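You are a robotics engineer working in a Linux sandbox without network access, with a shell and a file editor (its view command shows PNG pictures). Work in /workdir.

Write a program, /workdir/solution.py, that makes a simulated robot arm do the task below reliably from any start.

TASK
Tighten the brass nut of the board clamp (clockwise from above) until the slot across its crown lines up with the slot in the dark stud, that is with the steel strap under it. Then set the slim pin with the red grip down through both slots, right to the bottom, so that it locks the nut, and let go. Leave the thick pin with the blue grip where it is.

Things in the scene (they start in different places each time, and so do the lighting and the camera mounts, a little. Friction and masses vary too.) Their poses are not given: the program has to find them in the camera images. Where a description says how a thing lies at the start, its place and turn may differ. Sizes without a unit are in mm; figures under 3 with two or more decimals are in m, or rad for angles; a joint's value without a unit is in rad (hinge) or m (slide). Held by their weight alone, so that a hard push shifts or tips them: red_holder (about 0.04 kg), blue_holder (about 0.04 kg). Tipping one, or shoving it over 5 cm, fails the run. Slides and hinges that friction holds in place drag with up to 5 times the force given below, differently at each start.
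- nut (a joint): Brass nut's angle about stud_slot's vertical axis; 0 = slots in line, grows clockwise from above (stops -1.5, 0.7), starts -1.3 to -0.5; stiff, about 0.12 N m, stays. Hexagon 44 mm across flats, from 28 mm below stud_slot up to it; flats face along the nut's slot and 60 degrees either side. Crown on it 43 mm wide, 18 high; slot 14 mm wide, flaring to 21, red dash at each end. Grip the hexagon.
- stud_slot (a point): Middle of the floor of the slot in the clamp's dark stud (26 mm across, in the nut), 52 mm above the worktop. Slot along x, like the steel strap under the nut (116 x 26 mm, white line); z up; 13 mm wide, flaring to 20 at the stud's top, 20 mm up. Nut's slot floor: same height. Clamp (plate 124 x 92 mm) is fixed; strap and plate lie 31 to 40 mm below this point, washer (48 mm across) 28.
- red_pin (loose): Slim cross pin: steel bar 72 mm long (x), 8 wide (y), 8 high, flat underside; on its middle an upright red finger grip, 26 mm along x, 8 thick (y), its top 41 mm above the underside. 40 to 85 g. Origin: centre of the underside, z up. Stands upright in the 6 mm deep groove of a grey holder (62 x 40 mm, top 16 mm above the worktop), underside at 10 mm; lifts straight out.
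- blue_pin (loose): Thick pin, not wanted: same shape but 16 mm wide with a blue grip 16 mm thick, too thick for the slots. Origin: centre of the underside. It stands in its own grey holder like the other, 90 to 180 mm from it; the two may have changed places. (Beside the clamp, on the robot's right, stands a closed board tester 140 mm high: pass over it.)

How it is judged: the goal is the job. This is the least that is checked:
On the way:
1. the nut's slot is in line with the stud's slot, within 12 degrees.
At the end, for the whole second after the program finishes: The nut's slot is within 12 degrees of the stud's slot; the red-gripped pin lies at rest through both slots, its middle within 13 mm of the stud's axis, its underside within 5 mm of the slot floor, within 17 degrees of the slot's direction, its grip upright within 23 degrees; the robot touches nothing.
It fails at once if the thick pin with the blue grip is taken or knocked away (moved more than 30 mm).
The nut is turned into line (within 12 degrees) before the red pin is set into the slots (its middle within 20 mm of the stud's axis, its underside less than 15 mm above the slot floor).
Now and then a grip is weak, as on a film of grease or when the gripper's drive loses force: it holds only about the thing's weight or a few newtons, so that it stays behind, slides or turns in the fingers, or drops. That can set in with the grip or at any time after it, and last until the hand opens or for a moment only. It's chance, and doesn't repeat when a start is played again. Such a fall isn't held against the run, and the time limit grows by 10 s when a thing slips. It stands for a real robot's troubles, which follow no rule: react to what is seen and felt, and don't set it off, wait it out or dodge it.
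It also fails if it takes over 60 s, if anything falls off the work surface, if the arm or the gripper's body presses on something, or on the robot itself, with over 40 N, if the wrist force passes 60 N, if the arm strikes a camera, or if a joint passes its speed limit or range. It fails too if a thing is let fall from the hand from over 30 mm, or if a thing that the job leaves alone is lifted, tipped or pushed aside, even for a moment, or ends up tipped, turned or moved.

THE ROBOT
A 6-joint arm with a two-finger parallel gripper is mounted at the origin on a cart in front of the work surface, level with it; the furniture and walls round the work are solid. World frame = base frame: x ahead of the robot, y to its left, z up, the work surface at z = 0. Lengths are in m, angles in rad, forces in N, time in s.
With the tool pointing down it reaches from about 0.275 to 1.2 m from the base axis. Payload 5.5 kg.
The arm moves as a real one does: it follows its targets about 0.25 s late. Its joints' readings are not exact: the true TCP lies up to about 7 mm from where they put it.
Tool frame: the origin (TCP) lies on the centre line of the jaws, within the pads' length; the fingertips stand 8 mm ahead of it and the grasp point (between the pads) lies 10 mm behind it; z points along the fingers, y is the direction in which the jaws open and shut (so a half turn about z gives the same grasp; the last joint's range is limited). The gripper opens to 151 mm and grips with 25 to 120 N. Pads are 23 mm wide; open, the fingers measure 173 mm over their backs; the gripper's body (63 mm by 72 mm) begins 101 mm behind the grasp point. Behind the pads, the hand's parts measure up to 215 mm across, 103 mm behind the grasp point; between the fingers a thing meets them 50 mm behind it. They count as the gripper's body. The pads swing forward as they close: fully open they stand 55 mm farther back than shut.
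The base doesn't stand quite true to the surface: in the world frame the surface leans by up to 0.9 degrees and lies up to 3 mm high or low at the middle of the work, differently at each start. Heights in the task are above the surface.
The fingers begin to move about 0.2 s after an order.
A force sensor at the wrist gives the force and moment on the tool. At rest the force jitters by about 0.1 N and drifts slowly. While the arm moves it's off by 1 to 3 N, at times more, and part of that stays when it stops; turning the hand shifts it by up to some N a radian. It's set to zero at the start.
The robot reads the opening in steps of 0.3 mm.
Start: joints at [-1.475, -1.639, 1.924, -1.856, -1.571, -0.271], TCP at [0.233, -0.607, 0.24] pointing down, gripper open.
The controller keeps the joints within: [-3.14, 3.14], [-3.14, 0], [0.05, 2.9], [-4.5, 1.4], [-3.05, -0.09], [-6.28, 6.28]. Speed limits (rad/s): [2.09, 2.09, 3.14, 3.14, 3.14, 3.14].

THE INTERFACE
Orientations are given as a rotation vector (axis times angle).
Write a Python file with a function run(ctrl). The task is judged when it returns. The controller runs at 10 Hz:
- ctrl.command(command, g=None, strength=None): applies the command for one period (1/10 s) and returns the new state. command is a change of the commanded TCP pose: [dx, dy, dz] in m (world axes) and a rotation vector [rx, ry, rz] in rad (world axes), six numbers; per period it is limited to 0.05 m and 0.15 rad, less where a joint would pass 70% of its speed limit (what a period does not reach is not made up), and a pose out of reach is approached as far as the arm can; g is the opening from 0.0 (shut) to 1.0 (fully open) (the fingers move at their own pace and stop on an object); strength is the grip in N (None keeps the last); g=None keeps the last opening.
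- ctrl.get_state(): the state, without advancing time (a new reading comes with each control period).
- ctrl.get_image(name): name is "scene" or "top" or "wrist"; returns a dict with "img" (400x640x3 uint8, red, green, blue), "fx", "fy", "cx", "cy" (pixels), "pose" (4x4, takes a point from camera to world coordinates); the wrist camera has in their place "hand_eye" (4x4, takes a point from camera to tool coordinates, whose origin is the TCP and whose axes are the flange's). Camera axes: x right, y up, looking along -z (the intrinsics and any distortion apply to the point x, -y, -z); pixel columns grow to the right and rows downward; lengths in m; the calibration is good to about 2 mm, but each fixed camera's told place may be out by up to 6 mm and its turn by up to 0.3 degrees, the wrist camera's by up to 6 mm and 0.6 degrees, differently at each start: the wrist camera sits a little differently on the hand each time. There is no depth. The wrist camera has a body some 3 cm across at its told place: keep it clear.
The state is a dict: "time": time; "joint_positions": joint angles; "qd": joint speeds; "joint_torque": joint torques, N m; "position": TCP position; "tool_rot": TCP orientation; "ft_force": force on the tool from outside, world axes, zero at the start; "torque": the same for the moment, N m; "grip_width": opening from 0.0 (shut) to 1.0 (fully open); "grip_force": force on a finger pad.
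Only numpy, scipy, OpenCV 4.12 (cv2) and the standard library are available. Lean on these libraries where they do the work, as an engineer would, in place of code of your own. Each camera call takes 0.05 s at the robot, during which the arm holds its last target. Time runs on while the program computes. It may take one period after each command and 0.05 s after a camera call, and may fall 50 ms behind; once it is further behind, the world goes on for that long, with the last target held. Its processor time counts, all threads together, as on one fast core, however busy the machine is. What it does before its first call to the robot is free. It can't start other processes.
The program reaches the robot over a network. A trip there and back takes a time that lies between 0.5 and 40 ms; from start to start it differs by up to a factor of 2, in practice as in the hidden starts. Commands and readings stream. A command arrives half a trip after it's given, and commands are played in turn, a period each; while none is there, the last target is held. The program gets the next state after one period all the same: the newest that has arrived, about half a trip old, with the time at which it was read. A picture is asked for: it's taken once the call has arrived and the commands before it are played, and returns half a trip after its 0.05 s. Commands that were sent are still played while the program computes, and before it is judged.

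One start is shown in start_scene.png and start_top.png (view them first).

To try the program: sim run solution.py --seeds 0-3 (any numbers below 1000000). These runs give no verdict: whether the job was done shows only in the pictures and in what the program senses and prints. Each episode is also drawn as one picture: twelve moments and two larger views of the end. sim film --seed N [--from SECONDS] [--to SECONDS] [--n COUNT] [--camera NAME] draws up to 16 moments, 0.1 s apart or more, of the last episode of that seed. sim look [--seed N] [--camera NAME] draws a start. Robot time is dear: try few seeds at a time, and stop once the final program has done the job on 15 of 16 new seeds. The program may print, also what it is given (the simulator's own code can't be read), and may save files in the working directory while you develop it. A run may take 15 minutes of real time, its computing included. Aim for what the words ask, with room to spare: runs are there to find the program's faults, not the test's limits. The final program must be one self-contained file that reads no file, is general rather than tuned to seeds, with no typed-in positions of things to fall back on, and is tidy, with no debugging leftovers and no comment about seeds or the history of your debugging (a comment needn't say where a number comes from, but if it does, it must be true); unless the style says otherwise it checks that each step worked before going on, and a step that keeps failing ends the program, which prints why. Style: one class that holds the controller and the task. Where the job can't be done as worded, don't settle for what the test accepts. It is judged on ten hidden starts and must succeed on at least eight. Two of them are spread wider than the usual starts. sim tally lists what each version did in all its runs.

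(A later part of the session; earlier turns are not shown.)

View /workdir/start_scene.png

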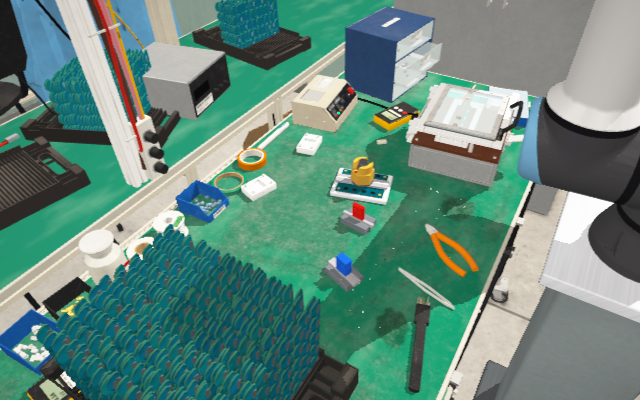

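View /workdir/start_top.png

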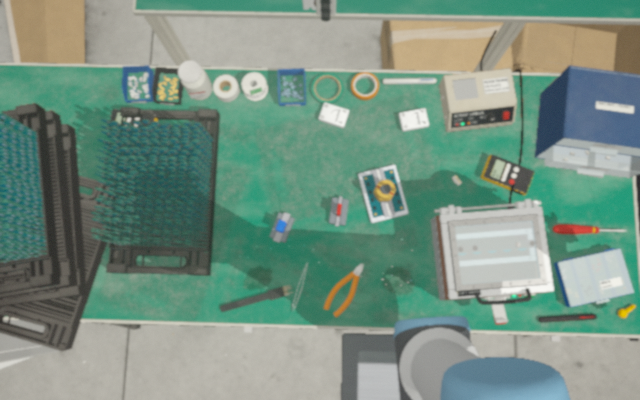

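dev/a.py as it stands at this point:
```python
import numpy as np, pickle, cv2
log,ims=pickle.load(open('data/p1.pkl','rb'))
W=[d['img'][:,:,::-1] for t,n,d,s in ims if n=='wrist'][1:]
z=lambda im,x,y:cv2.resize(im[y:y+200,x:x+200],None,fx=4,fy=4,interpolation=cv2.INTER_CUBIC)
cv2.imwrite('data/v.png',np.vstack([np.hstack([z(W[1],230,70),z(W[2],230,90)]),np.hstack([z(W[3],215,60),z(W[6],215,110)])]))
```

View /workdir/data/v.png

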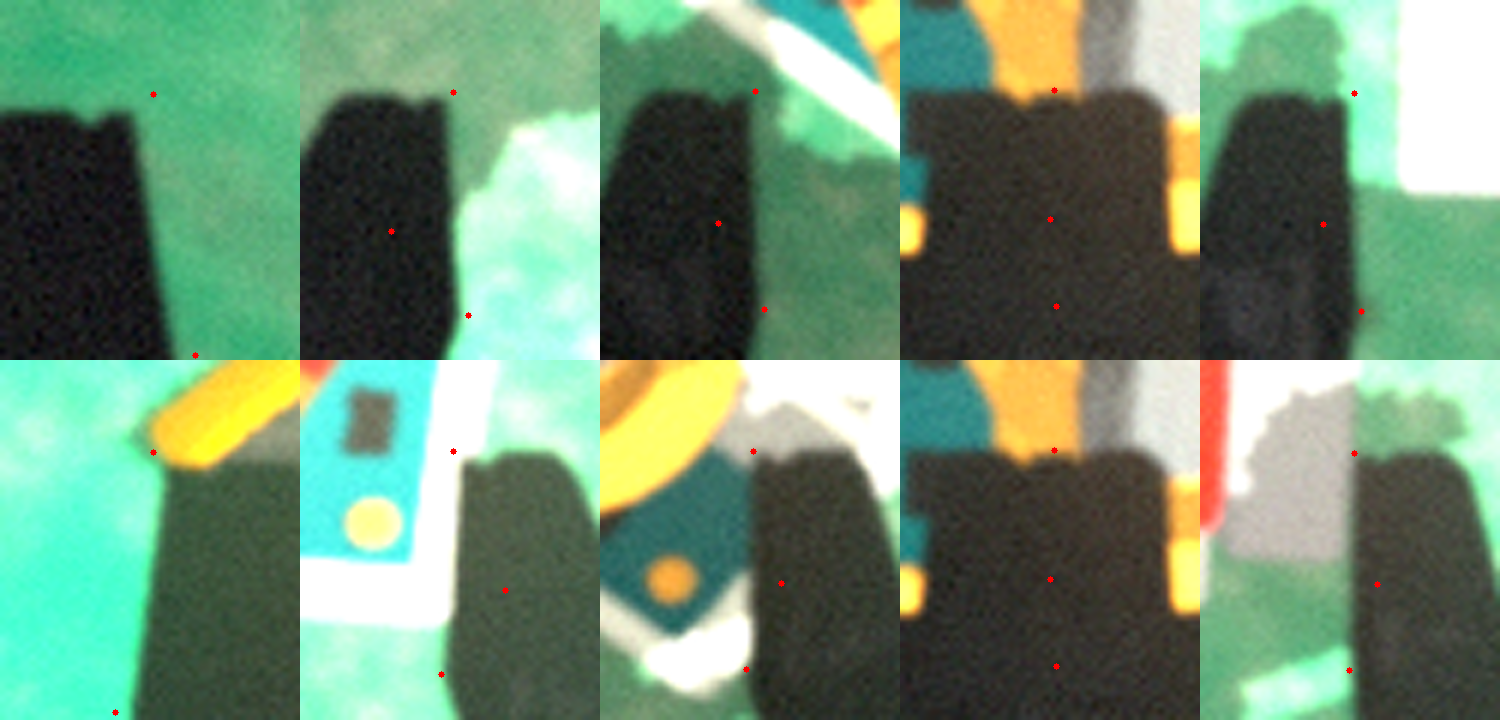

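```bash
cd /workdir; cat > solution.py <<'E'
"""Turn the clamp's brass nut into line with its stud, then lock it with the red pin.

The top camera gives rough places. The wrist camera gives exact ones: its mount and the clamp's
pose are solved together from the gold dots on the clamped board and from the hand's own
fingertips. Poses are 4x4 matrices, lengths are in metres and angles in radians.
"""
from collections import namedtuple
from itertools import product

import cv2
import numpy as np
from scipy.optimize import least_squares
from scipy.spatial.transform import Rotation

# Hand, in the tool frame.
FULL_OPENING = 0.151
FINGER_LINK = 0.080          # radius of the arc on which the pads swing
TIP_AHEAD = 0.008
PAD_HALF_WIDTH = 0.0115

# Clamp, in the frame of the stud's slot.
SLOT_HEIGHT = 0.052          # above the worktop
STUD_TOP = 0.020
NUT_FLATS = 0.044
BOARD_Z = -0.038
DOT_RADIUS = 0.003
DOTS = np.array([(x, y, BOARD_Z) for x, y in product((0.045, -0.045), (0.032, -0.032))])

# Pin, in its own frame.
PIN_THICKNESS = 0.008
PIN_TOP = 0.041
HOLDER_FLOOR = 0.010         # above the worktop
GRIP_CORNERS = np.array(list(product((-0.013, 0.013), (-0.004, 0.004), (0.008, PIN_TOP))))

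# Top views: (length, width, colour) of centred rectangles, from the lowest to the highest.
WORKTOP_COLOUR = (70, 160, 115)
CLAMP_LOOK = ((0.124, 0.092, (230, 230, 225)), (0.104, 0.076, (35, 115, 120)),
              (0.116, 0.026, (200, 200, 200)), (0.042, 0.042, (190, 140, 50)))
PIN_LOOK = ((0.062, 0.040, (150, 150, 150)), (0.072, 0.008, (200, 200, 200)),
            (0.028, 0.010, (220, 40, 40)))

# Motion.
PERIOD = 0.1
TOP_SPEED = 0.45
TOP_TURN_RATE = 1.35
FORCE_LIMIT = 12.0           # a guarded move stops at this force
NUT_TOLERANCE = np.radians(4)
ATTEMPTS = 4

View = namedtuple("View", "image matrix tool opening")
OPENCV_AXES = np.diag([1.0, -1.0, -1.0, 1.0])


class StepFailed(Exception):
    """A step did not work, and trying again did not help."""


def frame(position=(0, 0, 0), rotvec=(0, 0, 0)):
    pose = np.eye(4)
    pose[:3, :3] = Rotation.from_rotvec(rotvec).as_matrix()
    pose[:3, 3] = position
    return pose


def pointing_down(height, yaw=0.0, back=0.0):
    """Tool pose over a frame's origin, turned by yaw and drawn back along its own x axis."""
    return frame((0, 0, height), (0, 0, yaw)) @ frame((-back, 0, 0), (np.pi, 0, 0))


def transform(pose, points):
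    return np.asarray(points) @ pose[:3, :3].T + pose[:3, 3]


def turn_between(start, end):
    return Rotation.from_matrix(end[:3, :3] @ start[:3, :3].T).as_rotvec()


def yaw_of(pose):
    return np.arctan2(pose[1, 0], pose[0, 0])


def half_turn_near(angle, reference):
    """The direction of an undirected line that lies nearest to the reference."""
    return reference + (angle - reference + np.pi / 2) % np.pi - np.pi / 2


def tip_reach(opening):
    """How far the fingertips stand ahead of the TCP at this opening."""
    return TIP_AHEAD - FINGER_LINK + np.sqrt(FINGER_LINK ** 2 - (opening / 2) ** 2)


def camera_matrix(shot):
    return np.array([[shot["fx"], 0, shot["cx"]], [0, shot["fy"], shot["cy"]], [0, 0, 1]])


def project(matrix, camera, points):
    rays = (np.asarray(points) - camera[:3, 3]) @ camera[:3, :3] @ matrix.T
    return rays[..., :2] / rays[..., 2:]


def back_project(matrix, camera, pixels, height):
    """Where the pixels' rays meet the plane z = height of the frame the camera is given in."""
    pixels = np.reshape(pixels, (-1, 2))
    rays = np.c_[pixels, np.ones(len(pixels))] @ np.linalg.inv(matrix).T @ camera[:3, :3].T
    return camera[:3, 3] + rays * (height - camera[2, 3]) / rays[:, 2:]


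def contrast(image, first, second):
    """Normalised difference of two colour channels, which shadows hardly change."""
    a, b = image[..., first].astype(np.float32), image[..., second].astype(np.float32)
    return (a - b) / (a + b + 10)


def sample(image, pixels):
    """Interpolated values of the image at an array of pixels, shaped (rows, columns, 2)."""
    return cv2.remap(image, pixels.astype(np.float32), None, cv2.INTER_LINEAR)


def find_from_above(shot, look, height):
    """Match a thing's top view against the picture, rectified at this height: pose, score."""
    cell, half = 0.003, int(look[0][0] * 0.62 / 0.003)
    matrix, camera = camera_matrix(shot), shot["pose"] @ OPENCV_AXES
    rows, columns = shot["img"].shape[:2]
    seen = back_project(matrix, camera, list(product((0, columns), (0, rows))), height)
    xs, ys = (np.arange(seen[:, i].min(), seen[:, i].max(), cell) for i in (0, 1))
    grid = np.stack(np.meshgrid(xs, ys, [height], indexing="ij"), -1)[:, :, 0]
    plan = sample(shot["img"], project(matrix, camera, grid))
    fine = (np.arange(3 * (2 * half + 1)) - 3 * half - 1) * cell / 3
    x, y = np.meshgrid(fine, fine, indexing="ij")
    best = (-1.0, None)
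    for yaw in np.radians(np.arange(-90, 90, 10)):
        along, across = x * np.cos(yaw) + y * np.sin(yaw), y * np.cos(yaw) - x * np.sin(yaw)
        template = np.full(x.shape + (3,), WORKTOP_COLOUR, np.uint8)
        for length, width, colour in look:
            template[(abs(along) < length / 2) & (abs(across) < width / 2)] = colour
        template = cv2.resize(template, (2 * half + 1,) * 2, interpolation=cv2.INTER_AREA)
        _, score, _, (j, i) = cv2.minMaxLoc(cv2.matchTemplate(plan, template, cv2.TM_CCOEFF_NORMED))
        if score > best[0]:
            best = (score, frame(grid[i + half, j + half], (0, 0, yaw)))
    return best[1], best[0]
E
cat > dev/c.py <<'E'
import sys,time; sys.path.insert(0,'.')
import pickle,solution as S,numpy as np,cv2
cv2.setNumThreads(1)
s,o=pickle.load(open('data/p0.pkl','rb'))
for f in ['start_top.png']+['pics/look_%d.png'%i for i in (1,2,3)]:
    sh=dict(o['top']); sh['img']=cv2.imread(f)[:,:,::-1].copy()
    for look,h in((S.CLAMP_LOOK,.02),(S.PIN_LOOK,.025)):
        t=time.time();p,sc=S.find_from_above(sh,look,h)
        print(f,p[:3,3].round(3),np.degrees(S.yaw_of(p)).round(),round(sc,2),S.project(S.camera_matrix(sh),sh['pose']@S.OPENCV_AXES,p[:3,3]).round(),round(time.time()-t,2))
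E
python3 dev/c.py
```

```text
start_top.png [0.534 0.096 0.02 ] 10.0 0.74 [383. 192.] 0.31
start_top.png [0.493 0.201 0.025] -10.0 0.84 [339. 210.] 0.36
pics/look_1.png [0.627 0.084 0.02 ] 20.0 0.8 [387. 153.] 0.29
pics/look_1.png [0.589 0.264 0.025] -20.0 0.86 [311. 170.] 0.37
pics/look_2.png [0.531 0.207 0.02 ] -20.0 0.77 [336. 194.] 0.3
pics/look_2.png [0.55  0.39  0.025] -30.0 0.75 [258. 187.] 0.37
pics/look_3.png [0.513 0.084 0.02 ] 0.0 0.74 [389. 201.] 0.3
pics/look_3.png [0.568 0.369 0.025] -30.0 0.83 [267. 180.] 0.36
```

```bash
cd /workdir; cat >> solution.py <<'E'


def find_dots(view, camera):
    """The board's gold dots in a view, as (dot index, pixel); camera is in the clamp's frame."""
    gold = contrast(view.image, 0, 2)
    _, labels, stats, centres = cv2.connectedComponentsWithStats((gold > 0.1).astype(np.uint8))
    places = back_project(view.matrix, camera, centres, BOARD_Z)
    depths = (places - camera[:3, 3]) @ camera[:3, 2]
    size = stats[:, cv2.CC_STAT_AREA] / (np.pi * (DOT_RADIUS * view.matrix[0, 0] / depths) ** 2)
    blobs = np.flatnonzero((size > 0.6) & (size < 1.8) & (np.hypot(*places.T[:2]) < 0.1))
    best = []
    for blob, dot in product(blobs, DOTS):
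        if np.linalg.norm(places[blob] - dot) < 0.035:
            gaps = np.linalg.norm(places[blobs, None] - (DOTS + places[blob] - dot), axis=2)
            pairs = [(k, blobs[gaps[:, k].argmin()]) for k in range(4) if gaps[:, k].min() < 0.014]
            best = max(best, pairs, key=len)
    return [(k, centres[blob]) for k, blob in best]


def find_fingertips(view, mount):
    """Edges of the two fingertips, as (point in the tool frame, pixel axis, pixel coordinate)."""
    brightness = view.image.max(axis=2).astype(np.float32)
    steps = np.arange(0, 30, 0.25)

    def edge(start, direction):
        """Distance from a pixel inside the dark finger to its outline."""
        along = np.arange(-1, 2)[:, None, None] * direction[::-1]
        profile = sample(brightness, start + steps[:, None] * direction + along).mean(axis=0)
        dark = profile[:8].mean()
        first = np.argmax(profile > dark + 20)
        bright = profile[first:first + 12].max()
        if dark > 80 or bright < dark + 40:
            return np.nan
        return steps[np.argmax(profile > (dark + bright) / 2)] - 0.125

    edges = []
    for side in (-1, 1):
        corner = np.array([PAD_HALF_WIDTH, side * view.opening / 2, tip_reach(view.opening)])
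        face, tip = corner - (0, 0, 0.012), corner + (0, side * 0.006, 0)
        # The told mount may be well off, so first find the finger in the rows of its pad.
        column, row = project(view.matrix, mount, corner - (0, 0, 0.018))
        columns = np.arange(int(column) - 20 * side, int(column) + 30 * side, side)
        inside = cv2.blur(brightness[int(row), columns][None], (7, 1))[0]
        shift = columns[np.argmax(inside < inside.min() + 12)] + 3 * side - column
        start = np.array([column + shift, row])
        top = row - edge(start, np.array([0.0, -1.0]))
        if np.isnan(top):
            continue
        edges.append((tip, 1, top))
        start = project(view.matrix, mount, face) - project(view.matrix, mount, tip) * (0, 1)
        start += (shift, top)
        edges.append((face, 0, start[0] - side * edge(start, np.array([-side, 0.0]))))
    return [found for found in edges if np.isfinite(found[2])]
E
cat > dev/c.py <<'E'
import sys,time; sys.path.insert(0,'.')
import pickle,numpy as np,cv2
from solution import *
np.set_printoptions(precision=4,suppress=True,linewidth=200)
log,ims=pickle.load(open('data/p1.pkl','rb'))
clamp=frame((.627,.084,.052),(0,0,.35))
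for t,n,d,s in ims:
    if n!='wrist': continue
    v=View(d['img'],camera_matrix(d),frame(s['position'],s['tool_rot']),s['grip_width']*.151); m=d['hand_eye']@OPENCV_AXES
    print(t,[k for k,_ in find_dots(v,np.linalg.inv(clamp)@v.tool@m)],[(a,round(c-project(v.matrix,m,p)[a],2)) for p,a,c in find_fingertips(v,m)])
    print('   finger rgb',d['img'][235,255],d['img'][235,395])
E
python3 dev/c.py | sed 's/np.float64//g'
```

```text
start [] [(1, (11.11)), (0, (1.93)), (1, (9.11))]
   finger rgb [ 39 157 105] [202 190 162]
c22 [0, 1, 2, 3] [(1, (9.86)), (0, (2.68)), (1, (8.11))]
   finger rgb [ 45 178 122] [ 78 183 126]
c12 [0, 1, 2, 3] [(1, (7.05)), (0, (-3.78)), (1, (6.31)), (0, (-9.99))]
   finger rgb [108 171 123] [43 53 43]
c10b [0, 1, 2, 3] [(1, (7.05)), (0, (-3.78)), (1, (0.31)), (0, (-10.74))]
   finger rgb [ 73 159 110] [44 48 39]
c10c [0, 1, 2, 3] [(1, (6.9)), (0, (-4.92)), (1, (6.66))]
   finger rgb [16 17 14] [ 76 143  99]
c10shut [0, 1, 2, 3] [(1, (5.08)), (0, (12.32)), (1, (5.08)), (0, (-31.43))]
   finger rgb [136 182 138] [101 176 125]
r12 [0, 2] [(1, (6.55)), (0, (-5.49)), (1, (6.31)), (0, (-8.6))]
   finger rgb [21 24 22] [104 181 130]
r07 [2] [(1, (6.3)), (0, (-5.74)), (1, (6.06)), (0, (-9.1))]
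   finger rgb [18 19 16] [ 84 173 121]
```

```bash
cd /workdir; python3 - <<'E'
s=open('solution.py').read()
s=s[:s.index('def find_fingertips')]
s+='''def find_fingertips(view, mount):
    """Edges of the two dark fingertips, as (point in the tool frame, pixel axis, coordinate)."""
    brightness = view.image.max(axis=2).astype(np.float32)
    steps = np.arange(-9, 12, 0.25)
    edges = []
    for side in (-1, 1):
        corner = np.array([PAD_HALF_WIDTH, side * view.opening / 2, tip_reach(view.opening)])
        pad_face = (corner - (0, 0, 0.012), 0, np.array([-side, 0]))
        finger_end = (corner + (0, side * 0.006, 0), 1, np.array([0, -1]))
        for point, axis, outward in (pad_face, finger_end):
            pixel = project(view.matrix, mount, point)
            lanes = np.arange(-1, 2)[:, None, None] * outward[::-1]
            profile = sample(brightness, pixel + steps[:, None] * outward + lanes).mean(axis=0)
            dark = profile[:6].mean()
            rise = np.argmax(profile > dark + 20)
            bright = profile[rise:rise + 12].max()
            if dark < 90 and bright > dark + 40:
                step = steps[np.argmax(profile > (dark + bright) / 2)] - 0.125
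                edges.append((point, axis, pixel[axis] + step * outward[axis]))
    return edges


def solve_mount_and_clamp(told_mount, clamp, dots, fingertips):
    """Bundle adjustment: the wrist camera's true mount and the clamp's pose."""
    level = frame(clamp[:3, 3], (0, 0, yaw_of(clamp)))
    prior = np.repeat([0.004, 0.007, 0.05, 0.012, 0.3], [3, 3, 3, 2, 1])

    def unpack(x):
        return told_mount @ frame(x[:3], x[3:6]), level @ frame(x[6:9], x[9:])

    def residuals(x):
        mount, pose = unpack(x * prior)
        points = transform(pose, DOTS)
        errors = [project(view.matrix, view.tool @ mount, points[k]) - pixel
                  for view, k, pixel in dots]
        errors += [[project(view.matrix, mount, point)[axis] - seen]
                   for view, point, axis, seen in fingertips]
        return np.r_[np.concatenate(errors) / 0.4, x]

    rough = least_squares(residuals, np.zeros(12))
    return unpack(least_squares(residuals, rough.x, loss="cauchy", f_scale=2.0).x * prior)


def find_nut_angle(view, camera):
    """How far the nut's slot lies anticlockwise of the stud's, from its red dashes."""
    rows, columns = np.nonzero(contrast(view.image, 0, 1) > 0.38)
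    x, y, _ = back_project(view.matrix, camera, np.c_[columns, rows], 0.0).T
    dashes = (x + 1j * y)[(np.hypot(x, y) > 0.011) & (np.hypot(x, y) < 0.025)]
    if len(dashes) < 12:
        return None
    direction = np.mean((dashes / abs(dashes)) ** 2)
    return half_turn_near(np.angle(direction) / 2, 0.4) if abs(direction) > 0.9 else None


def red_outlines(image):
    """Outlines of the strongly red patches in a picture, to a fraction of a pixel."""
    red = contrast(image, 0, 1)
    count, labels, stats, _ = cv2.connectedComponentsWithStats((red > 0.36).astype(np.uint8))
    cores = np.bincount(labels[red > 0.52], minlength=count)
    outlines = []
    for label in np.flatnonzero(cores >= 25):
        left, top, width, height = stats[label, :4] + (-2, -2, 4, 4)
        grid = np.stack(np.meshgrid(np.arange(left, left + width, 0.25),
                                    np.arange(top, top + height, 0.25)), -1)
        near = sample((labels == label).astype(np.float32), grid) > 0
        outlines.append(cv2.convexHull(grid[near & (sample(red, grid) > 0.36)].astype(np.float32))[:, 0])
    return outlines
'''
open('solution.py','w').write(s)
E
cat > dev/c.py <<'E'
import sys,time; sys.path.insert(0,'.')
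import pickle,numpy as np,cv2
from solution import *
np.set_printoptions(precision=4,suppress=True,linewidth=200)
log,ims=pickle.load(open('data/p1.pkl','rb'))
clamp0=frame((.627,.084,.052),(0,0,.35))
V={t:View(d['img'],camera_matrix(d),frame(s['position'],s['tool_rot']),s['grip_width']*.151) for t,n,d,s in ims if n=='wrist'}
told=[d for t,n,d,s in ims if n=='wrist'][0]['hand_eye']@OPENCV_AXES
inv=np.linalg.inv
for use in (['c22','c10b'],['c22','c10c'],['c12','c10b'],['c22','c12','c10b','c10c']):
    t0=time.time()
    dots=[(V[t],k,p) for t in use for k,p in find_dots(V[t],inv(clamp0)@V[t].tool@told)]
    m,c=solve_mount_and_clamp(told,clamp0,dots,[])
    tips=[(V[t],*e) for t in use for e in find_fingertips(V[t],m)]
    m,c=solve_mount_and_clamp(told,c,dots,tips)
    print(use,(m-told)[:3,3]*1e3,c[:3,3],Rotation.from_matrix(c[:3,:3]).as_rotvec(),time.time()-t0)
    print('  ',np.array([s-project(v.matrix,m,p)[a] for v,p,a,s in tips]).round(2))
for t in V:
    a=find_nut_angle(V[t],inv(c)@V[t].tool@m); print(t,a and np.degrees(a))
# dash heights
for t in use:
    v=V[t];n,l,st,ce=cv2.connectedComponentsWithStats((contrast(v.image,0,1)>.38).astype(np.uint8))
    P=back_project(v.matrix,inv(c)@v.tool@m,ce,0); k=np.hypot(*P.T[:2])<.03; print(t,(P[k,:2]*1e3).round(1).tolist(),st[k,4])
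# pin
D=np.c_[np.cos(np.arange(32)*np.pi/16),np.sin(np.arange(32)*np.pi/16)]
g=np.array([.598,.255,.01])
for use in (['r12','r07'],['c12','r12'],['c22','c12','c10shut','r12','r07']):
    O=[]
    for t in use:
        v=V[t];u=project(v.matrix,v.tool@m,g+[0,0,.025]); o=min(red_outlines(v.image),key=lambda o:np.linalg.norm(o.mean(0)-u)); O.append((v,(o@D.T).max(0)))
    def res(x,free):
        G=GRIP_CORNERS.copy()
        if free: G=np.array(list(product((-x[4],x[4]),(-x[5],x[5]),(x[6],.041))))
        X=transform(frame(x[:3],(0,0,x[3])),G)
        return np.concatenate([(project(v.matrix,v.tool@m,X)@D.T).max(0)-s for v,s in O])
    for free in (0,1):
        o=least_squares(res,np.r_[g,-.35,.013,.004,.008],args=(free,),x_scale=[.001]*3+[.03]+[.001]*3); print(use,o.x,o.fun.std(),o.fun.mean())
print(o.fun.reshape(-1,32).round(1))
E
python3 dev/c.py | sed 's/np.float64//g'
```

```text
['c22', 'c10b'] [10.1541  6.9928 -6.503 ] [0.6348 0.077  0.0673] [-0.0026  0.0137  0.3488] 0.052908897399902344
   [ 0.23  2.5   0.04  0.23 -0.15 -0.07 -0.36 -0.44]
['c22', 'c10c'] [10.8462  0.2429 -5.9967] [0.6374 0.0715 0.0667] [-0.0036  0.0171  0.3578] 0.050009727478027344
   [-0.02  0.56 -0.18  0.35  0.56 -1.04 -0.71]
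['c12', 'c10b'] [13.9065  4.7998 -3.821 ] [0.6356 0.0752 0.0667] [-0.0126  0.0224  0.3522] 0.04790687561035156
   [ 0.37  0.05 -0.13  0.26  0.12  0.3  -0.63 -0.24]
['c22', 'c12', 'c10b', 'c10c'] [13.2458  3.2792 -4.2708] [0.6365 0.0741 0.0653] [-0.0049  0.0284  0.3507] 0.08688735961914062
   [ 0.13  0.55 -0.84 -0.11  0.42 -0.21  0.08  0.47  0.17  0.04 -0.42 -0.03  0.13 -0.02  0.49]
start None
c22 70.33598954794718
c12 60.76417779056889
c10b 64.43779981666768
c10c 62.01371035638158
c10shut 60.501317693366566
r12 63.885372943966
r07 57.77958811787191
c22 [[5.2, 15.2], [-12.0, -16.4]] [15  1]
c12 [[-10.3, 8.2], [8.8, 15.6], [-8.5, -16.3]] [254853     37      6]
c10b [[-0.8, 17.7], [8.5, 17.7]] [255963     33]
c10c [[-9.8, 5.7], [-7.6, -16.8], [9.0, 14.3]] [254934     51     43]
['r12', 'r07'] [ 0.5854  0.2624 -0.0118 -0.4447  0.013   0.004   0.008 ] 0.6358271933231309 0.08386587773802126
['r12', 'r07'] [ 0.586   0.2622  0.0043 -0.382   0.0063  0.004  -0.0281] 0.6513632379076759 -0.04599199552833441
['c12', 'r12'] [ 0.594   0.2602  0.0129 -0.4311  0.013   0.004   0.008 ] 1.4983344763349307 1.6344321245150573
['c12', 'r12'] [ 0.5958  0.2587  0.0186 -0.4236  0.0106  0.0036  0.0064] 1.0799885919062426 -0.021741505326680233
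['c22', 'c12', 'c10shut', 'r12', 'r07'] [ 0.5943  0.2599  0.0133 -0.4342  0.013   0.004   0.008 ] 1.8235938888361825 1.6300233396064538
['c22', 'c12', 'c10shut', 'r12', 'r07'] [ 0.5964  0.2582  0.0194 -0.4286  0.0107  0.0036  0.0069] 1.4953371884924134 -0.007905411139197249
[[-0.3 -1.  -1.7 -2.3 -2.8 -2.9 -3.  -2.3 -2.1 -2.2 -2.2 -2.3 -2.2 -1.1 -0.2  0.5  1.2  1.9  2.4  2.6  3.   2.9  2.5  3.6  3.7  3.4  2.9  2.2  1.2  1.   0.7  0.3]
 [ 0.5  0.5  0.5  0.6  0.5  0.3  0.7  1.8  1.9  1.5  1.   0.4  0.2  0.3  0.4  0.4  0.4 -0.  -0.4 -0.8 -1.  -1.7 -2.3 -0.8 -0.8 -0.9 -1.  -1.1 -1.3 -0.6 -0.2  0.1]
 [ 0.9  1.1  1.3  1.3  1.7  1.6  1.8  3.   3.   2.5  1.7  0.9  0.4  0.4  0.2  0.  -0.2 -0.7 -1.2 -1.8 -2.1 -2.8 -3.7 -2.  -2.1 -2.  -1.9 -1.8 -1.5 -0.8 -0.2  0.4]
 [-1.7 -1.2 -1.1 -1.2 -1.4 -1.5 -1.6 -1.8 -1.8 -1.5 -1.  -0.7 -0.3 -0.   0.1 -0.  -1.   0.9  1.7  2.   2.2  2.   1.8  1.5  0.7  0.9  1.1  1.2  1.1  0.8  0.5  0.2]
 [-1.9 -0.7 -0.2  0.   0.2  0.2  0.2  0.  -0.4  0.2  0.6  0.9  0.9  0.8  0.6  0.3 -1.3  0.5  0.7  0.6  0.3 -0.1 -0.5 -1.1 -1.8 -1.6 -1.1 -0.8 -0.5 -0.5 -0.4 -0.4]]
```

```bash
cd /workdir; cat > dev/d.py <<'E'
exec(open('dev/c.py').read().split('for use in')[0])
use=['c22','c12','c10b','c10c','c10shut']
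dots=[(V[t],k,p) for t in use for k,p in find_dots(V[t],inv(clamp0)@V[t].tool@told)]
m,c=solve_mount_and_clamp(told,clamp0,dots,[])
print((m-told)[:3,3]*1e3,c[:3,3])
for v,k,p in dots: print(k,p,project(v.matrix,v.tool@m,transform(c,DOTS)[k])-p)
E
python3 dev/d.py
```

```text
[1.7535 2.7003 0.0641] [0.6355 0.0739 0.0584]
0 [298.4146  95.9756] [ 0.1444 -0.173 ]
1 [364.     100.8537] [0.018  0.1007]
2 [293.2059 183.9118] [0.0459 0.0688]
3 [354.2286 188.4286] [-0.1232 -0.1334]
0 [293.5 110.5] [ 0.0282 -0.0273]
1 [378.75   117.0156] [-0.17   0.061]
2 [287.4364 221.3273] [-0.2405  0.1266]
3 [364.5926 226.7407] [ 0.0395 -0.0353]
0 [364.7015 133.791 ] [-0.0816 -0.0876]
1 [401.5167 207.1833] [-0.0428  0.0705]
2 [256.2581 190.7419] [ 0.0941 -0.0649]
3 [298.1429 257.625 ] [ 0.0693 -0.0195]
0 [239.6029 164.1618] [-0.1058  0.1858]
1 [290.9474  92.5   ] [-0.0268 -0.0676]
2 [336.431  232.2069] [0.0475 0.0793]
3 [390.1471 168.9265] [ 0.0502 -0.248 ]
0 [291.9452 114.5342] [0.0892 0.0736]
1 [382.6081 121.473 ] [-0.046  0.079]
2 [285.4875 232.35  ] [ 0.0516 -0.6603]
3 [367.3125 236.6458] [0.1767 0.4849]
```

```bash
cd /workdir; cat >> dev/d.py <<'E'
print()
for t in V:
    print(t,V[t].opening,[(a,round(float(s-project(V[t].matrix,m,p)[a]),2)) for p,a,s in find_fingertips(V[t],m)])
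print(m,told)
E
python3 dev/d.py | tail -18
```

```text
2 [285.4875 232.35  ] [ 0.0516 -0.6603]
3 [367.3125 236.6458] [0.1767 0.4849]

start 0.15085981432360743 [(0, 8.88), (1, 4.62), (0, -8.88), (1, 3.62)]
c22 0.15085981432360743 [(0, 9.12), (1, 4.12), (0, -9.12), (1, 1.12)]
c12 0.07542990716180371 [(0, 3.12), (1, 1.12), (0, -2.62), (1, 0.88)]
c10b 0.07542990716180371 [(0, 2.88), (1, 1.38), (0, -3.12), (1, 0.12)]
c10c 0.045257944297082235 [(0, 1.62), (1, 0.88), (1, 0.62)]
c10shut 0.0 [(1, 0.88), (1, 0.88)]
r12 0.03771495358090186 [(0, 1.38), (1, 0.88), (0, -1.62), (1, 0.88)]
r07 0.03771495358090186 [(0, 1.12), (1, 0.88), (0, -1.62), (1, 0.62)]
[[ 0.0003 -0.937  -0.3493  0.098 ]
 [ 1.     -0.0013  0.0045  0.0033]
 [-0.0047 -0.3493  0.937  -0.2155]
 [ 0.      0.      0.      1.    ]] [[-0.0005 -0.9358 -0.3526  0.0962]
 [ 1.     -0.0005 -0.0003  0.0006]
 [ 0.0001 -0.3526  0.9358 -0.2156]
 [ 0.      0.      0.      1.    ]]
```

```bash
cd /workdir; sed -i 's/pad_face = (corner - (0, 0, 0.012), 0/pad_face = (corner - (PAD_HALF_WIDTH, 0, 0), 0/' solution.py; python3 dev/d.py | tail -16 | head -8;  python3 dev/c.py | sed 's/np.float64//g'
```

```text

start 0.15085981432360743 [(0, -4.38), (1, 4.62), (0, 2.62), (1, 3.62)]
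c22 0.15085981432360743 [(0, -3.88), (1, 4.12), (0, 2.62), (1, 1.12)]
c12 0.07542990716180371 [(0, -0.88), (1, 1.12), (0, 0.88), (1, 0.88)]
c10b 0.07542990716180371 [(0, -1.38), (1, 1.38), (0, 0.62), (1, 0.12)]
c10c 0.045257944297082235 [(0, -0.88), (1, 0.88), (1, 0.62)]
c10shut 0.0 [(1, 0.88), (1, 0.88)]
r12 0.03771495358090186 [(0, -0.88), (1, 0.88), (0, 0.38), (1, 0.88)]
['c22', 'c10b'] [0.6415 3.8584 3.5432] [0.6354 0.0735 0.0551] [0.0051 0.0004 0.3494] 0.045297861099243164
   [-0.19  0.46 -0.07  0.16  0.24 -0.75 -0.05 -0.45]
['c22', 'c10c'] [0.75   4.2824 3.7688] [0.6347 0.0744 0.0547] [-0.0018  0.0016  0.3511] 0.04137086868286133
   [-0.09  0.39 -0.03  0.15  0.24 -0.85 -0.37]
['c12', 'c10b'] [0.3453 3.1084 2.5281] [0.6352 0.0736 0.0558] [ 0.0052 -0.0002  0.3545] 0.040831804275512695
   [ 0.11 -0.11  0.08  0.15 -0.39  0.14  0.08 -0.35]
['c22', 'c12', 'c10b', 'c10c'] [0.5374 3.5659 3.0441] [0.6351 0.0739 0.0558] [ 0.0033 -0.0007  0.3528] 0.07414579391479492
   [-0.78  1.53  0.08  0.11  0.33 -0.36  0.19 -0.02 -0.17 -0.11 -0.06 -0.52 -0.08 -0.41 -0.12]
start None
c22 60.87915609611003
c12 60.85268633667094
c10b 60.72495252004143
c10c 61.43772377617592
c10shut 61.31688020884204
r12 65.29557059318257
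r07 65.06808707586676
c22 [[8.7, 15.5], [-8.4, -16.0]] [15  1]
c12 [[-10.4, 8.0], [8.7, 15.3], [-8.5, -16.4]] [254853     37      6]
c10b [[-0.5, 15.5], [8.8, 15.6]] [255963     33]
c10c [[-9.7, 7.4], [-7.8, -14.9], [9.0, 15.8]] [254934     51     43]
['r12', 'r07'] [ 0.5873  0.2617 -0.0136 -0.4371  0.013   0.004   0.008 ] 0.9372282647644714 0.2995551096927188
['r12', 'r07'] [ 0.5947  0.2586  0.0177 -0.3858  0.0085  0.0036 -0.0093] 0.6483388258164059 -0.05192373078932572
['c12', 'r12'] [ 0.5931  0.2601  0.0036 -0.422   0.013   0.004   0.008 ] 0.9695867991701261 1.5232497219593262
['c12', 'r12'] [ 0.5943  0.259   0.007  -0.424   0.0116  0.0034  0.009 ] 0.5812729369813978 -0.025533417111414186
['c22', 'c12', 'c10shut', 'r12', 'r07'] [ 0.593   0.2602  0.0036 -0.4245  0.013   0.004   0.008 ] 1.028443527849051 1.5171631945581625
['c22', 'c12', 'c10shut', 'r12', 'r07'] [ 0.5943  0.259   0.0073 -0.4265  0.0117  0.0034  0.0091] 0.6895570484167125 -0.0033468234432713962
[[ 0.3  0.3  0.2  0.2  0.1  0.7  1.1  1.3  1.6  1.4  1.2  0.8  0.5  0.9  1.1  1.   1.   0.9  0.6  0.2 -0.2 -0.3 -0.6 -0.5 -0.3 -0.4 -0.5 -0.6 -1.  -0.6 -0.2  0.1]
 [ 0.2  0.2  0.1  0.1 -0.1  0.2  0.6  0.6  0.8  0.7  0.5  0.1 -0.   0.3  0.5  0.6  0.7  0.5  0.2 -0.1 -0.4 -0.4 -0.5 -0.8 -0.6 -0.7 -0.8 -0.9 -1.1 -0.5 -0.2 -0. ]
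 [ 0.4  0.3  0.1 -0.1  0.   0.5  0.6  0.4  0.6  0.4  0.1 -0.3 -0.6 -0.2 -0.   0.2  0.4  0.2  0.1 -0.2 -0.4 -0.3 -0.5 -0.8 -0.8 -0.7 -0.7 -0.7 -0.7 -0.3 -0.1  0.2]
 [-1.7 -1.  -0.7 -0.5 -0.4 -0.4 -0.4 -0.4 -0.4 -0.2  0.1  0.2  0.4  0.4  0.2 -0.2 -1.4  0.2  0.8  1.   1.1  1.   0.8  0.5 -0.2  0.1  0.3  0.5  0.5  0.4  0.3  0.1]
 [-2.1 -1.3 -1.1 -1.  -1.  -1.1 -1.2 -1.4 -1.7 -1.2 -0.7 -0.4 -0.3 -0.3 -0.2 -0.2 -1.6  0.3  0.9  1.2  1.2  1.1  0.9  0.5 -0.1  0.1  0.5  0.6  0.7  0.5  0.2 -0.1]]
```

```bash
cd /workdir; cat > dev/e.py <<'E'
exec(open('dev/c.py').read().split('for use in')[0])
use=['c22','c12','c10b','c10c']
dots=[(V[t],k,p) for t in use for k,p in find_dots(V[t],inv(clamp0)@V[t].tool@told)]
m,c=solve_mount_and_clamp(told,clamp0,dots,[])
tips=[(V[t],*e) for t in use for e in find_fingertips(V[t],m)]
m,c=solve_mount_and_clamp(told,c,dots,tips)
def outlines(image):
    red = contrast(image, 0, 1)
    count, labels, stats, _ = cv2.connectedComponentsWithStats((red > 0.36).astype(np.uint8))
    cores = np.bincount(labels[red > 0.52], minlength=count)
    out=[]
    for label in np.flatnonzero(cores >= 25):
        left, top, width, height = stats[label, :4] + (-2, -2, 4, 4)
        grid = np.stack(np.meshgrid(np.arange(left, left + width, 0.25), np.arange(top, top + height, 0.25)), -1)
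        mask = (sample((labels == label).astype(np.float32), grid) > 0)&(sample(red, grid) > 0.36)
        c=max(cv2.findContours(mask.astype(np.uint8),cv2.RETR_EXTERNAL,cv2.CHAIN_APPROX_NONE)[0],key=len)[:,0]
        out.append(c[np.linspace(0,len(c)-1,48).astype(int)]/4+(left,top))
    return out
def sd(poly,pts):
    h=poly[cv2.convexHull(poly.astype(np.float32),returnPoints=False)[:,0]]
    e=np.roll(h,-1,0)-h; n=e[:,::-1]*(1,-1)/np.linalg.norm(e,axis=1)[:,None]
    return (pts@n.T-(h*n).sum(1)).max(1)
g=np.array([.598,.255,.01])
for use in (['r12','r07'],['c12','r12'],['c10shut','r07'],['c22','r07'],['c22','c12','c10shut','r12','r07']):
    O=[]
    for t in use:
        v=V[t];u=project(v.matrix,v.tool@m,g+[0,0,.025]); o=min(outlines(v.image),key=lambda o:np.linalg.norm(o.mean(0)-u)); O.append((v,o))
    def res(x,free):
        G=GRIP_CORNERS.copy()
        if free: G=np.array(list(product((-x[5],x[5]),(-x[6],x[6]),(x[7],.041))))
        X=transform(frame(x[:3],(0,0,x[3])),G)
        return np.concatenate([sd(project(v.matrix,v.tool@m,X),s)+x[4] for v,s in O])
    for free in (0,1):
        o=least_squares(res,np.r_[g,-.35,0,.013,.004,.008],args=(free,),x_scale=[.001]*3+[.03,1]+[.001]*3,loss='soft_l1',f_scale=.5); print(use,o.x,o.fun.std())
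T=[]
X=transform(frame(o.x[:3],(0,0,o.x[3])),np.r_[GRIP_CORNERS,list(product((-.036,.036),(-.004,.004),(.008,))),list(product((-.031,.031),(-.02,.02),(.006,)))])
for v,s in O:
    uv=project(v.matrix,v.tool@m,X); c0=np.maximum(uv.mean(0).round().astype(int)-60,0)
    im=cv2.resize(v.image[c0[1]:c0[1]+120,c0[0]:c0[0]+120,::-1],None,fx=5,fy=5,interpolation=cv2.INTER_CUBIC)
    for P,col in((uv,(255,0,0)),(s,(0,0,0))):
        for p in P: cv2.circle(im,tuple(((p-c0+.5)*5).astype(int)),2,col,-1)
    T.append(im)
cv2.imwrite('data/v.png',np.hstack(T[2:]))
E
python3 dev/e.py
```

View /workdir/data/v.png

```text
['r12', 'r07'] [ 0.5889  0.2612 -0.0081 -0.4219 -0.7139  0.013   0.004   0.008 ] 0.7886941651379739
['r12', 'r07'] [ 0.5957  0.2583  0.0192 -0.4238  0.7485  0.0098  0.0046 -0.0067] 0.5048377699902179
['c12', 'r12'] [ 0.5946  0.2591  0.0073 -0.4836  0.7385  0.013   0.004   0.008 ] 0.9046061529287148
['c12', 'r12'] [ 0.5951  0.2586  0.0073 -0.4309 -4.1039  0.0094  0.0013  0.0118] 0.5384247705987985
['c10shut', 'r07'] [ 0.5942  0.2593  0.0075 -0.4797  0.7591  0.013   0.004   0.008 ] 0.9949220112568731
['c10shut', 'r07'] [ 0.595   0.2586  0.0068 -0.4415 -6.5109  0.0087  0.0003  0.0142] 0.6505235966882466
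['c22', 'r07'] [ 0.5948  0.2589  0.0091 -0.4782  0.6487  0.013   0.004   0.008 ] 0.9704395144879173
['c22', 'r07'] [ 0.5948  0.2588  0.0134 -0.4298  6.2459  0.0147  0.0078 -0.0036] 0.6267598480481165
['c22', 'c12', 'c10shut', 'r12', 'r07'] [ 0.5945  0.2592  0.0074 -0.4818  0.7953  0.013   0.004   0.008 ] 0.9071943909214897
['c22', 'c12', 'c10shut', 'r12', 'r07'] [ 0.5948  0.2588  0.0077 -0.4694 -0.6599  0.0115  0.0034  0.01  ] 0.720239928205752
```

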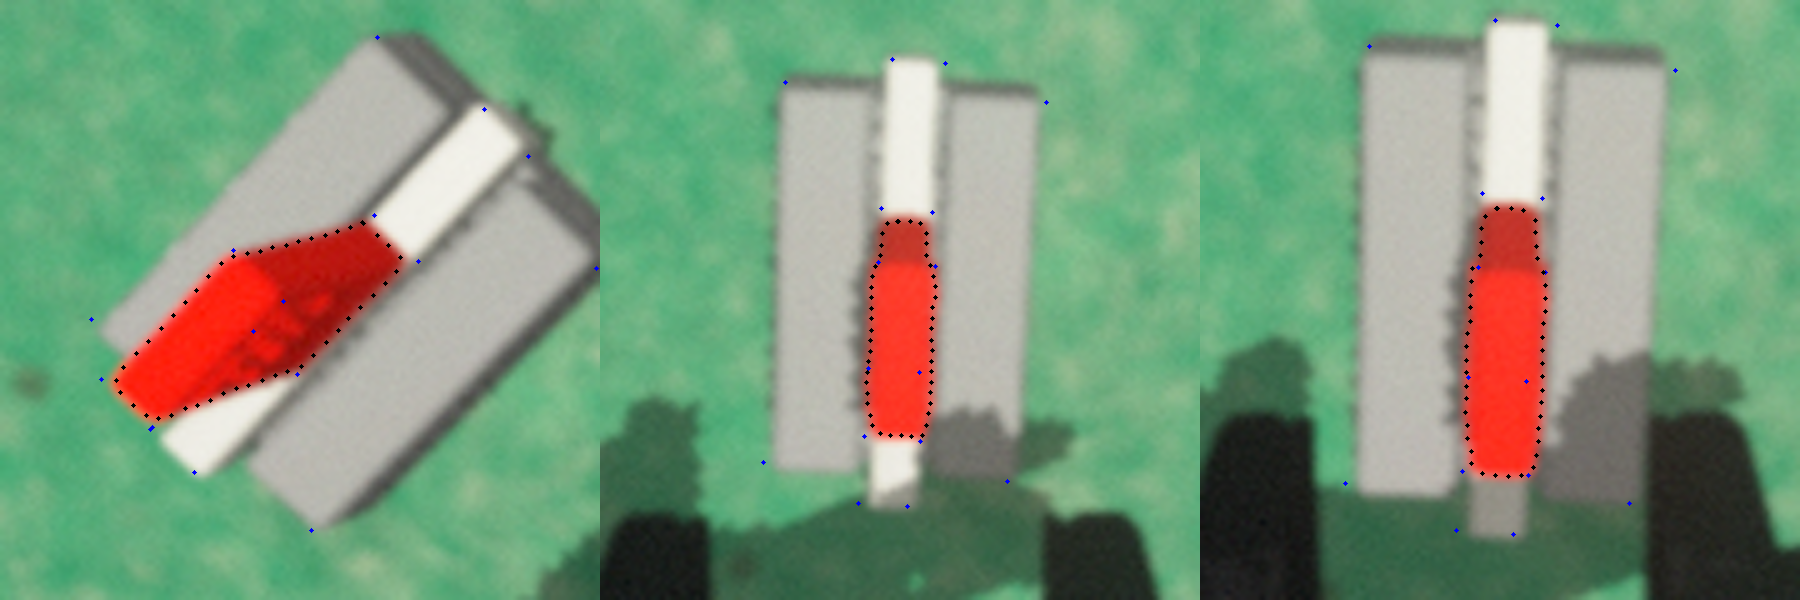

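```bash
cd /workdir; python3 - <<'E'
s=open('solution.py').read()
s=s[:s.index('def red_outlines')]
s=s.replace('''PIN_TOP)))) 
''','').replace('''(0.008, PIN_TOP))))
''','''(0.008, PIN_TOP))))
GRIP_CENTRE = GRIP_CORNERS.mean(axis=0)
''')
s+='''def red_patches(view, camera, height):
    """Red patches of the size of the pin's grip, as (place at this height, pixels)."""
    red = contrast(view.image, 0, 1)
    count, labels, stats, centres = cv2.connectedComponentsWithStats((red > 0.36).astype(np.uint8))
    places = back_project(view.matrix, camera, centres, height)
    depths = (places - camera[:3, 3]) @ camera[:3, 2]
    areas = stats[:, cv2.CC_STAT_AREA] * (depths / view.matrix[0, 0]) ** 2
    pure = np.bincount(labels[red > 0.5], minlength=count) / stats[:, cv2.CC_STAT_AREA]
    return [(places[i], np.argwhere(labels == i)[:, ::-1])
            for i in np.flatnonzero((areas > 1e-4) & (areas < 14e-4) & (pure > 0.4))]


def triangulate(views, cameras, pixels):
    """The point nearest to the pixels' rays, and by how much the worst ray misses it."""
    across = []
    for view, camera, pixel in zip(views, cameras, pixels):
        ray = camera[:3, :3] @ np.linalg.solve(view.matrix, np.r_[pixel, 1])
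        across.append(np.eye(3) - np.outer(ray, ray) / (ray @ ray))
    point = np.linalg.solve(sum(across), sum(a @ c[:3, 3] for a, c in zip(across, cameras)))
    return point, max(np.linalg.norm(a @ (point - c[:3, 3])) for a, c in zip(across, cameras))


def pin_guesses(views, cameras, patches, centre):
    """Pin poses, with the grip at this centre, whose outlines best resemble the red patches."""
    angles = np.radians(list(product(range(0, 360, 6), (-25, 0, 25), (0, 25, 50, 70, 90, 110))))
    turns = Rotation.from_euler("ZYX", angles).as_matrix()
    corners = (GRIP_CORNERS - GRIP_CENTRE) @ turns.transpose(0, 2, 1) + centre
    bearings = np.arange(24) * np.pi / 12
    directions = np.array([np.cos(bearings), np.sin(bearings)])
    misfit = 2.0 * abs(angles[:, 1])
    for view, camera, pixels in zip(views, cameras, patches):
        extents = (project(view.matrix, camera, corners) @ directions).max(axis=1)
        misfit += (extents - (pixels @ directions).max(axis=0)).std(axis=1)
    guesses = []
    for _ in range(6):
        turn = turns[misfit.argmin()]
        misfit[turns[:, :, 2] @ turn[:, 2] > 0.92] = np.inf
        guesses.append(frame(centre - turn @ GRIP_CENTRE, Rotation.from_matrix(turn).as_rotvec()))
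    return guesses


def pin_edges(view, camera, reach):
    """Look for the pin's edges within reach pixels of where this camera, given in the pin's
    frame, should see them: model points, edge normals, pixels found and their weights."""
    corners = project(view.matrix, camera, GRIP_CORNERS).astype(np.float32)
    hull = cv2.convexHull(corners, returnPoints=False)[:, 0]
    points, tangents = [], []
    for a, b in zip(hull, np.roll(hull, -1)):
        count = int(np.clip(np.linalg.norm(corners[b] - corners[a]) // 6, 0, 5))
        for share in (np.arange(count) + 1) / (count + 1):
            points.append(GRIP_CORNERS[a] + share * (GRIP_CORNERS[b] - GRIP_CORNERS[a]))
            tangents.append(GRIP_CORNERS[b] - GRIP_CORNERS[a])
    on_grip = len(points)

    half, ahead = PIN_THICKNESS / 2, np.array([1.0, 0, 0])
    facing = max(np.array([(0, 1, 0), (0, -1, 0), (0, 0, 1), (0, 0, -1)]), key=camera[:3, 3].dot)
    middle, sideways = (0, 0, half) + half * facing, np.cross(facing, ahead)
    bar = [(middle + end * x * ahead + side * half * sideways, ahead)
           for end, side, x in product((-1, 1), (-1, 1), (0.018, 0.023, 0.028, 0.033))]
    bar += [(middle + end * PIN_HALF_LENGTH * ahead + side * 0.001 * sideways, sideways)
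            for end, side in product((-1, 1), (-1, 1))]
    for point, tangent in bar:
        if cv2.pointPolygonTest(corners[hull], project(view.matrix, camera, point), True) < -2:
            points.append(point)
            tangents.append(tangent)

    points = np.array(points)
    pixels = project(view.matrix, camera, points)
    along = project(view.matrix, camera, points + 1e-3 * np.array(tangents)) - pixels
    along /= np.linalg.norm(along, axis=1, keepdims=True)
    normals = along[:, ::-1] * (1, -1)
    steps = np.arange(-reach - 1, reach + 1.01, 0.25)
    lanes = pixels[:, None] + steps[:, None] * normals[:, None]
    colours = np.mean([sample(view.image, lanes + k * along[:, None]) for k in (-1, 0, 1)], axis=0)
    change = colours[:, :-8] - colours[:, 8:]
    strength = np.linalg.norm(change, axis=2) / np.sqrt(3)
    strength[:on_grip] = np.maximum(change[:on_grip, :, 0] - change[:on_grip, :, 1], 0)
    peaks = np.maximum(strength - 0.8 * strength.max(axis=1, keepdims=True), 0) + 1e-6
    offsets = peaks @ steps[4:-4] / peaks.sum(axis=1)
    weights = np.clip((strength.max(axis=1) - 10) / 25, 0, 1)
    return points, normals, pixels + offsets[:, None] * normals, weights


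def fit_pin(views, cameras, pin, stiffness=3.0):
    """Pull a guess at the pin's pose onto its edges: the pose, and the share of edges that fit.
    The greater the stiffness, the less the guess may tilt."""
    def edge_errors(pose):
        return np.concatenate([
            np.sum((project(view.matrix, camera, transform(pose, points)) - found) * normals, 1)
            for view, camera, (points, normals, found, _) in zip(views, cameras, edges)])

    def residuals(x):
        return np.r_[weights * edge_errors(pin @ frame(x[:3], x[3:])), 30 * x[:3], stiffness * x[3:5]]

    for reach in (6, 4, 2.5):
        edges = [pin_edges(view, np.linalg.inv(pin) @ camera, reach)
                 for view, camera in zip(views, cameras)]
        weights = np.concatenate([found[3] for found in edges])
        x = least_squares(residuals, np.zeros(6), x_scale=np.repeat([0.001, 0.03], 3),
                          loss="soft_l1", f_scale=0.5, max_nfev=6).x
        pin = pin @ frame(x[:3], x[3:])
    return pin, np.mean(weights * (abs(edge_errors(pin)) < 1.0))
'''
s=s.replace("PIN_TOP = 0.041","PIN_HALF_LENGTH = 0.036\nPIN_TOP = 0.041")
open('solution.py','w').write(s)
E
cat > dev/e.py <<'E'
exec(open('dev/c.py').read().split('for use in')[0])
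use=['c22','c12','c10b','c10c']
dots=[(V[t],k,p) for t in use for k,p in find_dots(V[t],inv(clamp0)@V[t].tool@told)]
m,c=solve_mount_and_clamp(told,clamp0,dots,[])
tips=[(V[t],*e) for t in use for e in find_fingertips(V[t],m)]
m,c=solve_mount_and_clamp(told,c,dots,tips)
g=np.array([.598,.255,.035])
eul=lambda p:Rotation.from_matrix(p[:3,:3]).as_euler('ZYX',degrees=True)
for use in (['r12','r07'],['c12','r12'],['c10shut','r07'],['c22','r07'],['c22','c12','c10shut','r12','r07']):
    t0=time.time()
    vs=[V[t] for t in use]; cs=[v.tool@m for v in vs]
    pa=[min(red_patches(v,k,.035),key=lambda p:np.linalg.norm(p[0]-g))[1] for v,k in zip(vs,cs)]
    ce,miss=triangulate(vs,cs,[p.mean(0) for p in pa]); print(use,ce,miss)
    R=[]
    for gs in pin_guesses(vs,cs,pa,ce):
        p,sc=fit_pin(vs,cs,gs); print('  ',eul(gs),p[:3,3],eul(p).round(1),round(sc,2)); R.append((sc,p))
    p=max(R,key=lambda r:r[0])[1]
    p,sc=fit_pin(vs,cs,frame(p[:3,3],(0,0,yaw_of(p))),300); print('  up',p[:3,3],eul(p).round(1),round(sc,2),time.time()-t0)
T=[]
X=transform(p,np.r_[GRIP_CORNERS,list(product((-.036,.036),(-.004,.004),(.008,))),list(product((-.031,.031),(-.02,.02),(.006,)))])
for v in vs:
    s=pin_edges(v,inv(p)@v.tool@m,2.5)[2]
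    uv=project(v.matrix,v.tool@m,X); c0=np.maximum(uv.mean(0).round().astype(int)-60,0)
    im=cv2.resize(v.image[c0[1]:c0[1]+120,c0[0]:c0[0]+120,::-1],None,fx=5,fy=5,interpolation=cv2.INTER_CUBIC)
    for P,col in((uv,(255,0,0)),(s,(0,0,0))):
        for q in P: cv2.circle(im,tuple(((q-c0+.5)*5).astype(int)),2,col,-1)
    T.append(im)
cv2.imwrite('data/v.png',np.hstack(T[2:]))
E
python3 dev/e.py
```

View /workdir/data/v.png

```text
['r12', 'r07'] [0.5959 0.2582 0.0426] 5.852664084967332e-06
   [-24.  25.   0.] [0.5871 0.262  0.0302] [-24.9  30.6  -0.6] 0.59
   [-24.   0.   0.] [0.5949 0.2583 0.0101] [-24.8   0.5  -0.4] 0.82
   [180.  25.  25.] [ 0.5917  0.2576 -0.0093] [158.8  12.7   4.9] 0.9
   [-48. -25.  25.] [ 0.5967  0.2596 -0.0127] [-28.5 -28.3   5.8] 0.83
   [168.   0.  25.] [0.5941 0.2567 0.0062] [158.1   1.9   3.8] 0.7
   [-36.   0.  25.] [0.5955 0.2609 0.0079] [-29.3   0.3   4.2] 0.63
  up [0.5949 0.2583 0.0091] [155.2   0.1   0.4] 0.79 0.08464550971984863
['c12', 'r12'] [0.5938 0.2595 0.0326] 0.0005922770095013355
   [156.   0.   0.] [0.5954 0.2587 0.0085] [154.7  -0.1  -1. ] 0.81
   [-54. -25.  25.] [ 0.598   0.2674 -0.0032] [-46.3  -7.5  16.9] 0.37
   [-24.  25.   0.] [0.5952 0.2587 0.0085] [-25.2   0.3   0.9] 0.82
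   [-48.   0.  25.] [0.5985 0.2673 0.0003] [-42.9  -3.3  17.1] 0.35
   [174.  25.  25.] [0.6001 0.2498 0.0078] [168.7  32.4  22.7] 0.22
   [168.   0.  25.] [0.5965 0.2564 0.006 ] [156.8   7.5   2.9] 0.72
  up [0.5951 0.2585 0.0083] [-25.1   0.    0.1] 0.79 0.07787942886352539
['c10shut', 'r07'] [0.5935 0.2596 0.033 ] 0.00069258429519492
   [156.   0.   0.] [0.5947 0.2591 0.0081] [154.6  -0.2  -0.9] 0.78
   [-54. -25.  25.] [ 0.5975  0.2672 -0.0013] [-47.6  -6.3  16.4] 0.41
   [-24.  25.   0.] [0.5943 0.2591 0.0089] [-25.1   1.5   0.9] 0.77
   [-48.   0.  25.] [0.598  0.2675 0.0009] [-44.1  -3.4  17.1] 0.37
   [174.  25.  25.] [0.6071 0.2513 0.0137] [159.2  39.9   5. ] 0.47
   [168.   0.  25.] [0.5942 0.2562 0.0071] [159.1   2.    5.1] 0.53
  up [0.5946 0.2588 0.0081] [155.   -0.   -0.1] 0.75 0.07805657386779785
['c22', 'r07'] [0.5942 0.2592 0.0338] 0.0011351500041265456
   [156.   0.   0.] [0.595  0.2589 0.0091] [154.8  -0.2  -0.9] 0.83
   [-54. -25.  25.] [ 0.6005  0.2627 -0.0009] [-43.5 -20.4  14.4] 0.29
   [174.  25.  25.] [0.6031 0.2537 0.0053] [156.3  23.7   2.7] 0.54
   [-24.  25.   0.] [0.5927 0.2595 0.0112] [-24.3  14.    0.2] 0.58
   [-48.   0.  25.] [ 0.5971  0.2688 -0.006 ] [-43.7  -2.4  16.4] 0.32
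   [168.   0.  25.] [0.5945 0.2577 0.0099] [156.4  -0.7   1.6] 0.81
  up [0.595  0.2585 0.0094] [155.1  -0.   -0. ] 0.82 0.0795433521270752
['c22', 'c12', 'c10shut', 'r12', 'r07'] [0.5941 0.2594 0.0333] 0.0011649482665100131
   [-24.   0.   0.] [0.595  0.2589 0.0084] [-25.3   0.2   0.9] 0.79
   [-54. -25.  25.] [ 0.5979  0.267  -0.0018] [-47.   -7.1  16.5] 0.38
   [156. -25.   0.] [0.5949 0.2589 0.0084] [154.8  -0.3  -0.8] 0.82
   [-48.   0.  25.] [0.5988 0.2669 0.0012] [-43.   -3.6  16.9] 0.33
   [174.  25.  25.] [0.6092 0.2505 0.0158] [158.4  40.4   4.4] 0.42
   [-24.  25.  25.] [0.5824 0.2772 0.0001] [-28.2  27.9  17.1] 0.25
  up [0.595  0.2588 0.0083] [154.8  -0.   -0.7] 0.8 0.14266490936279297
```

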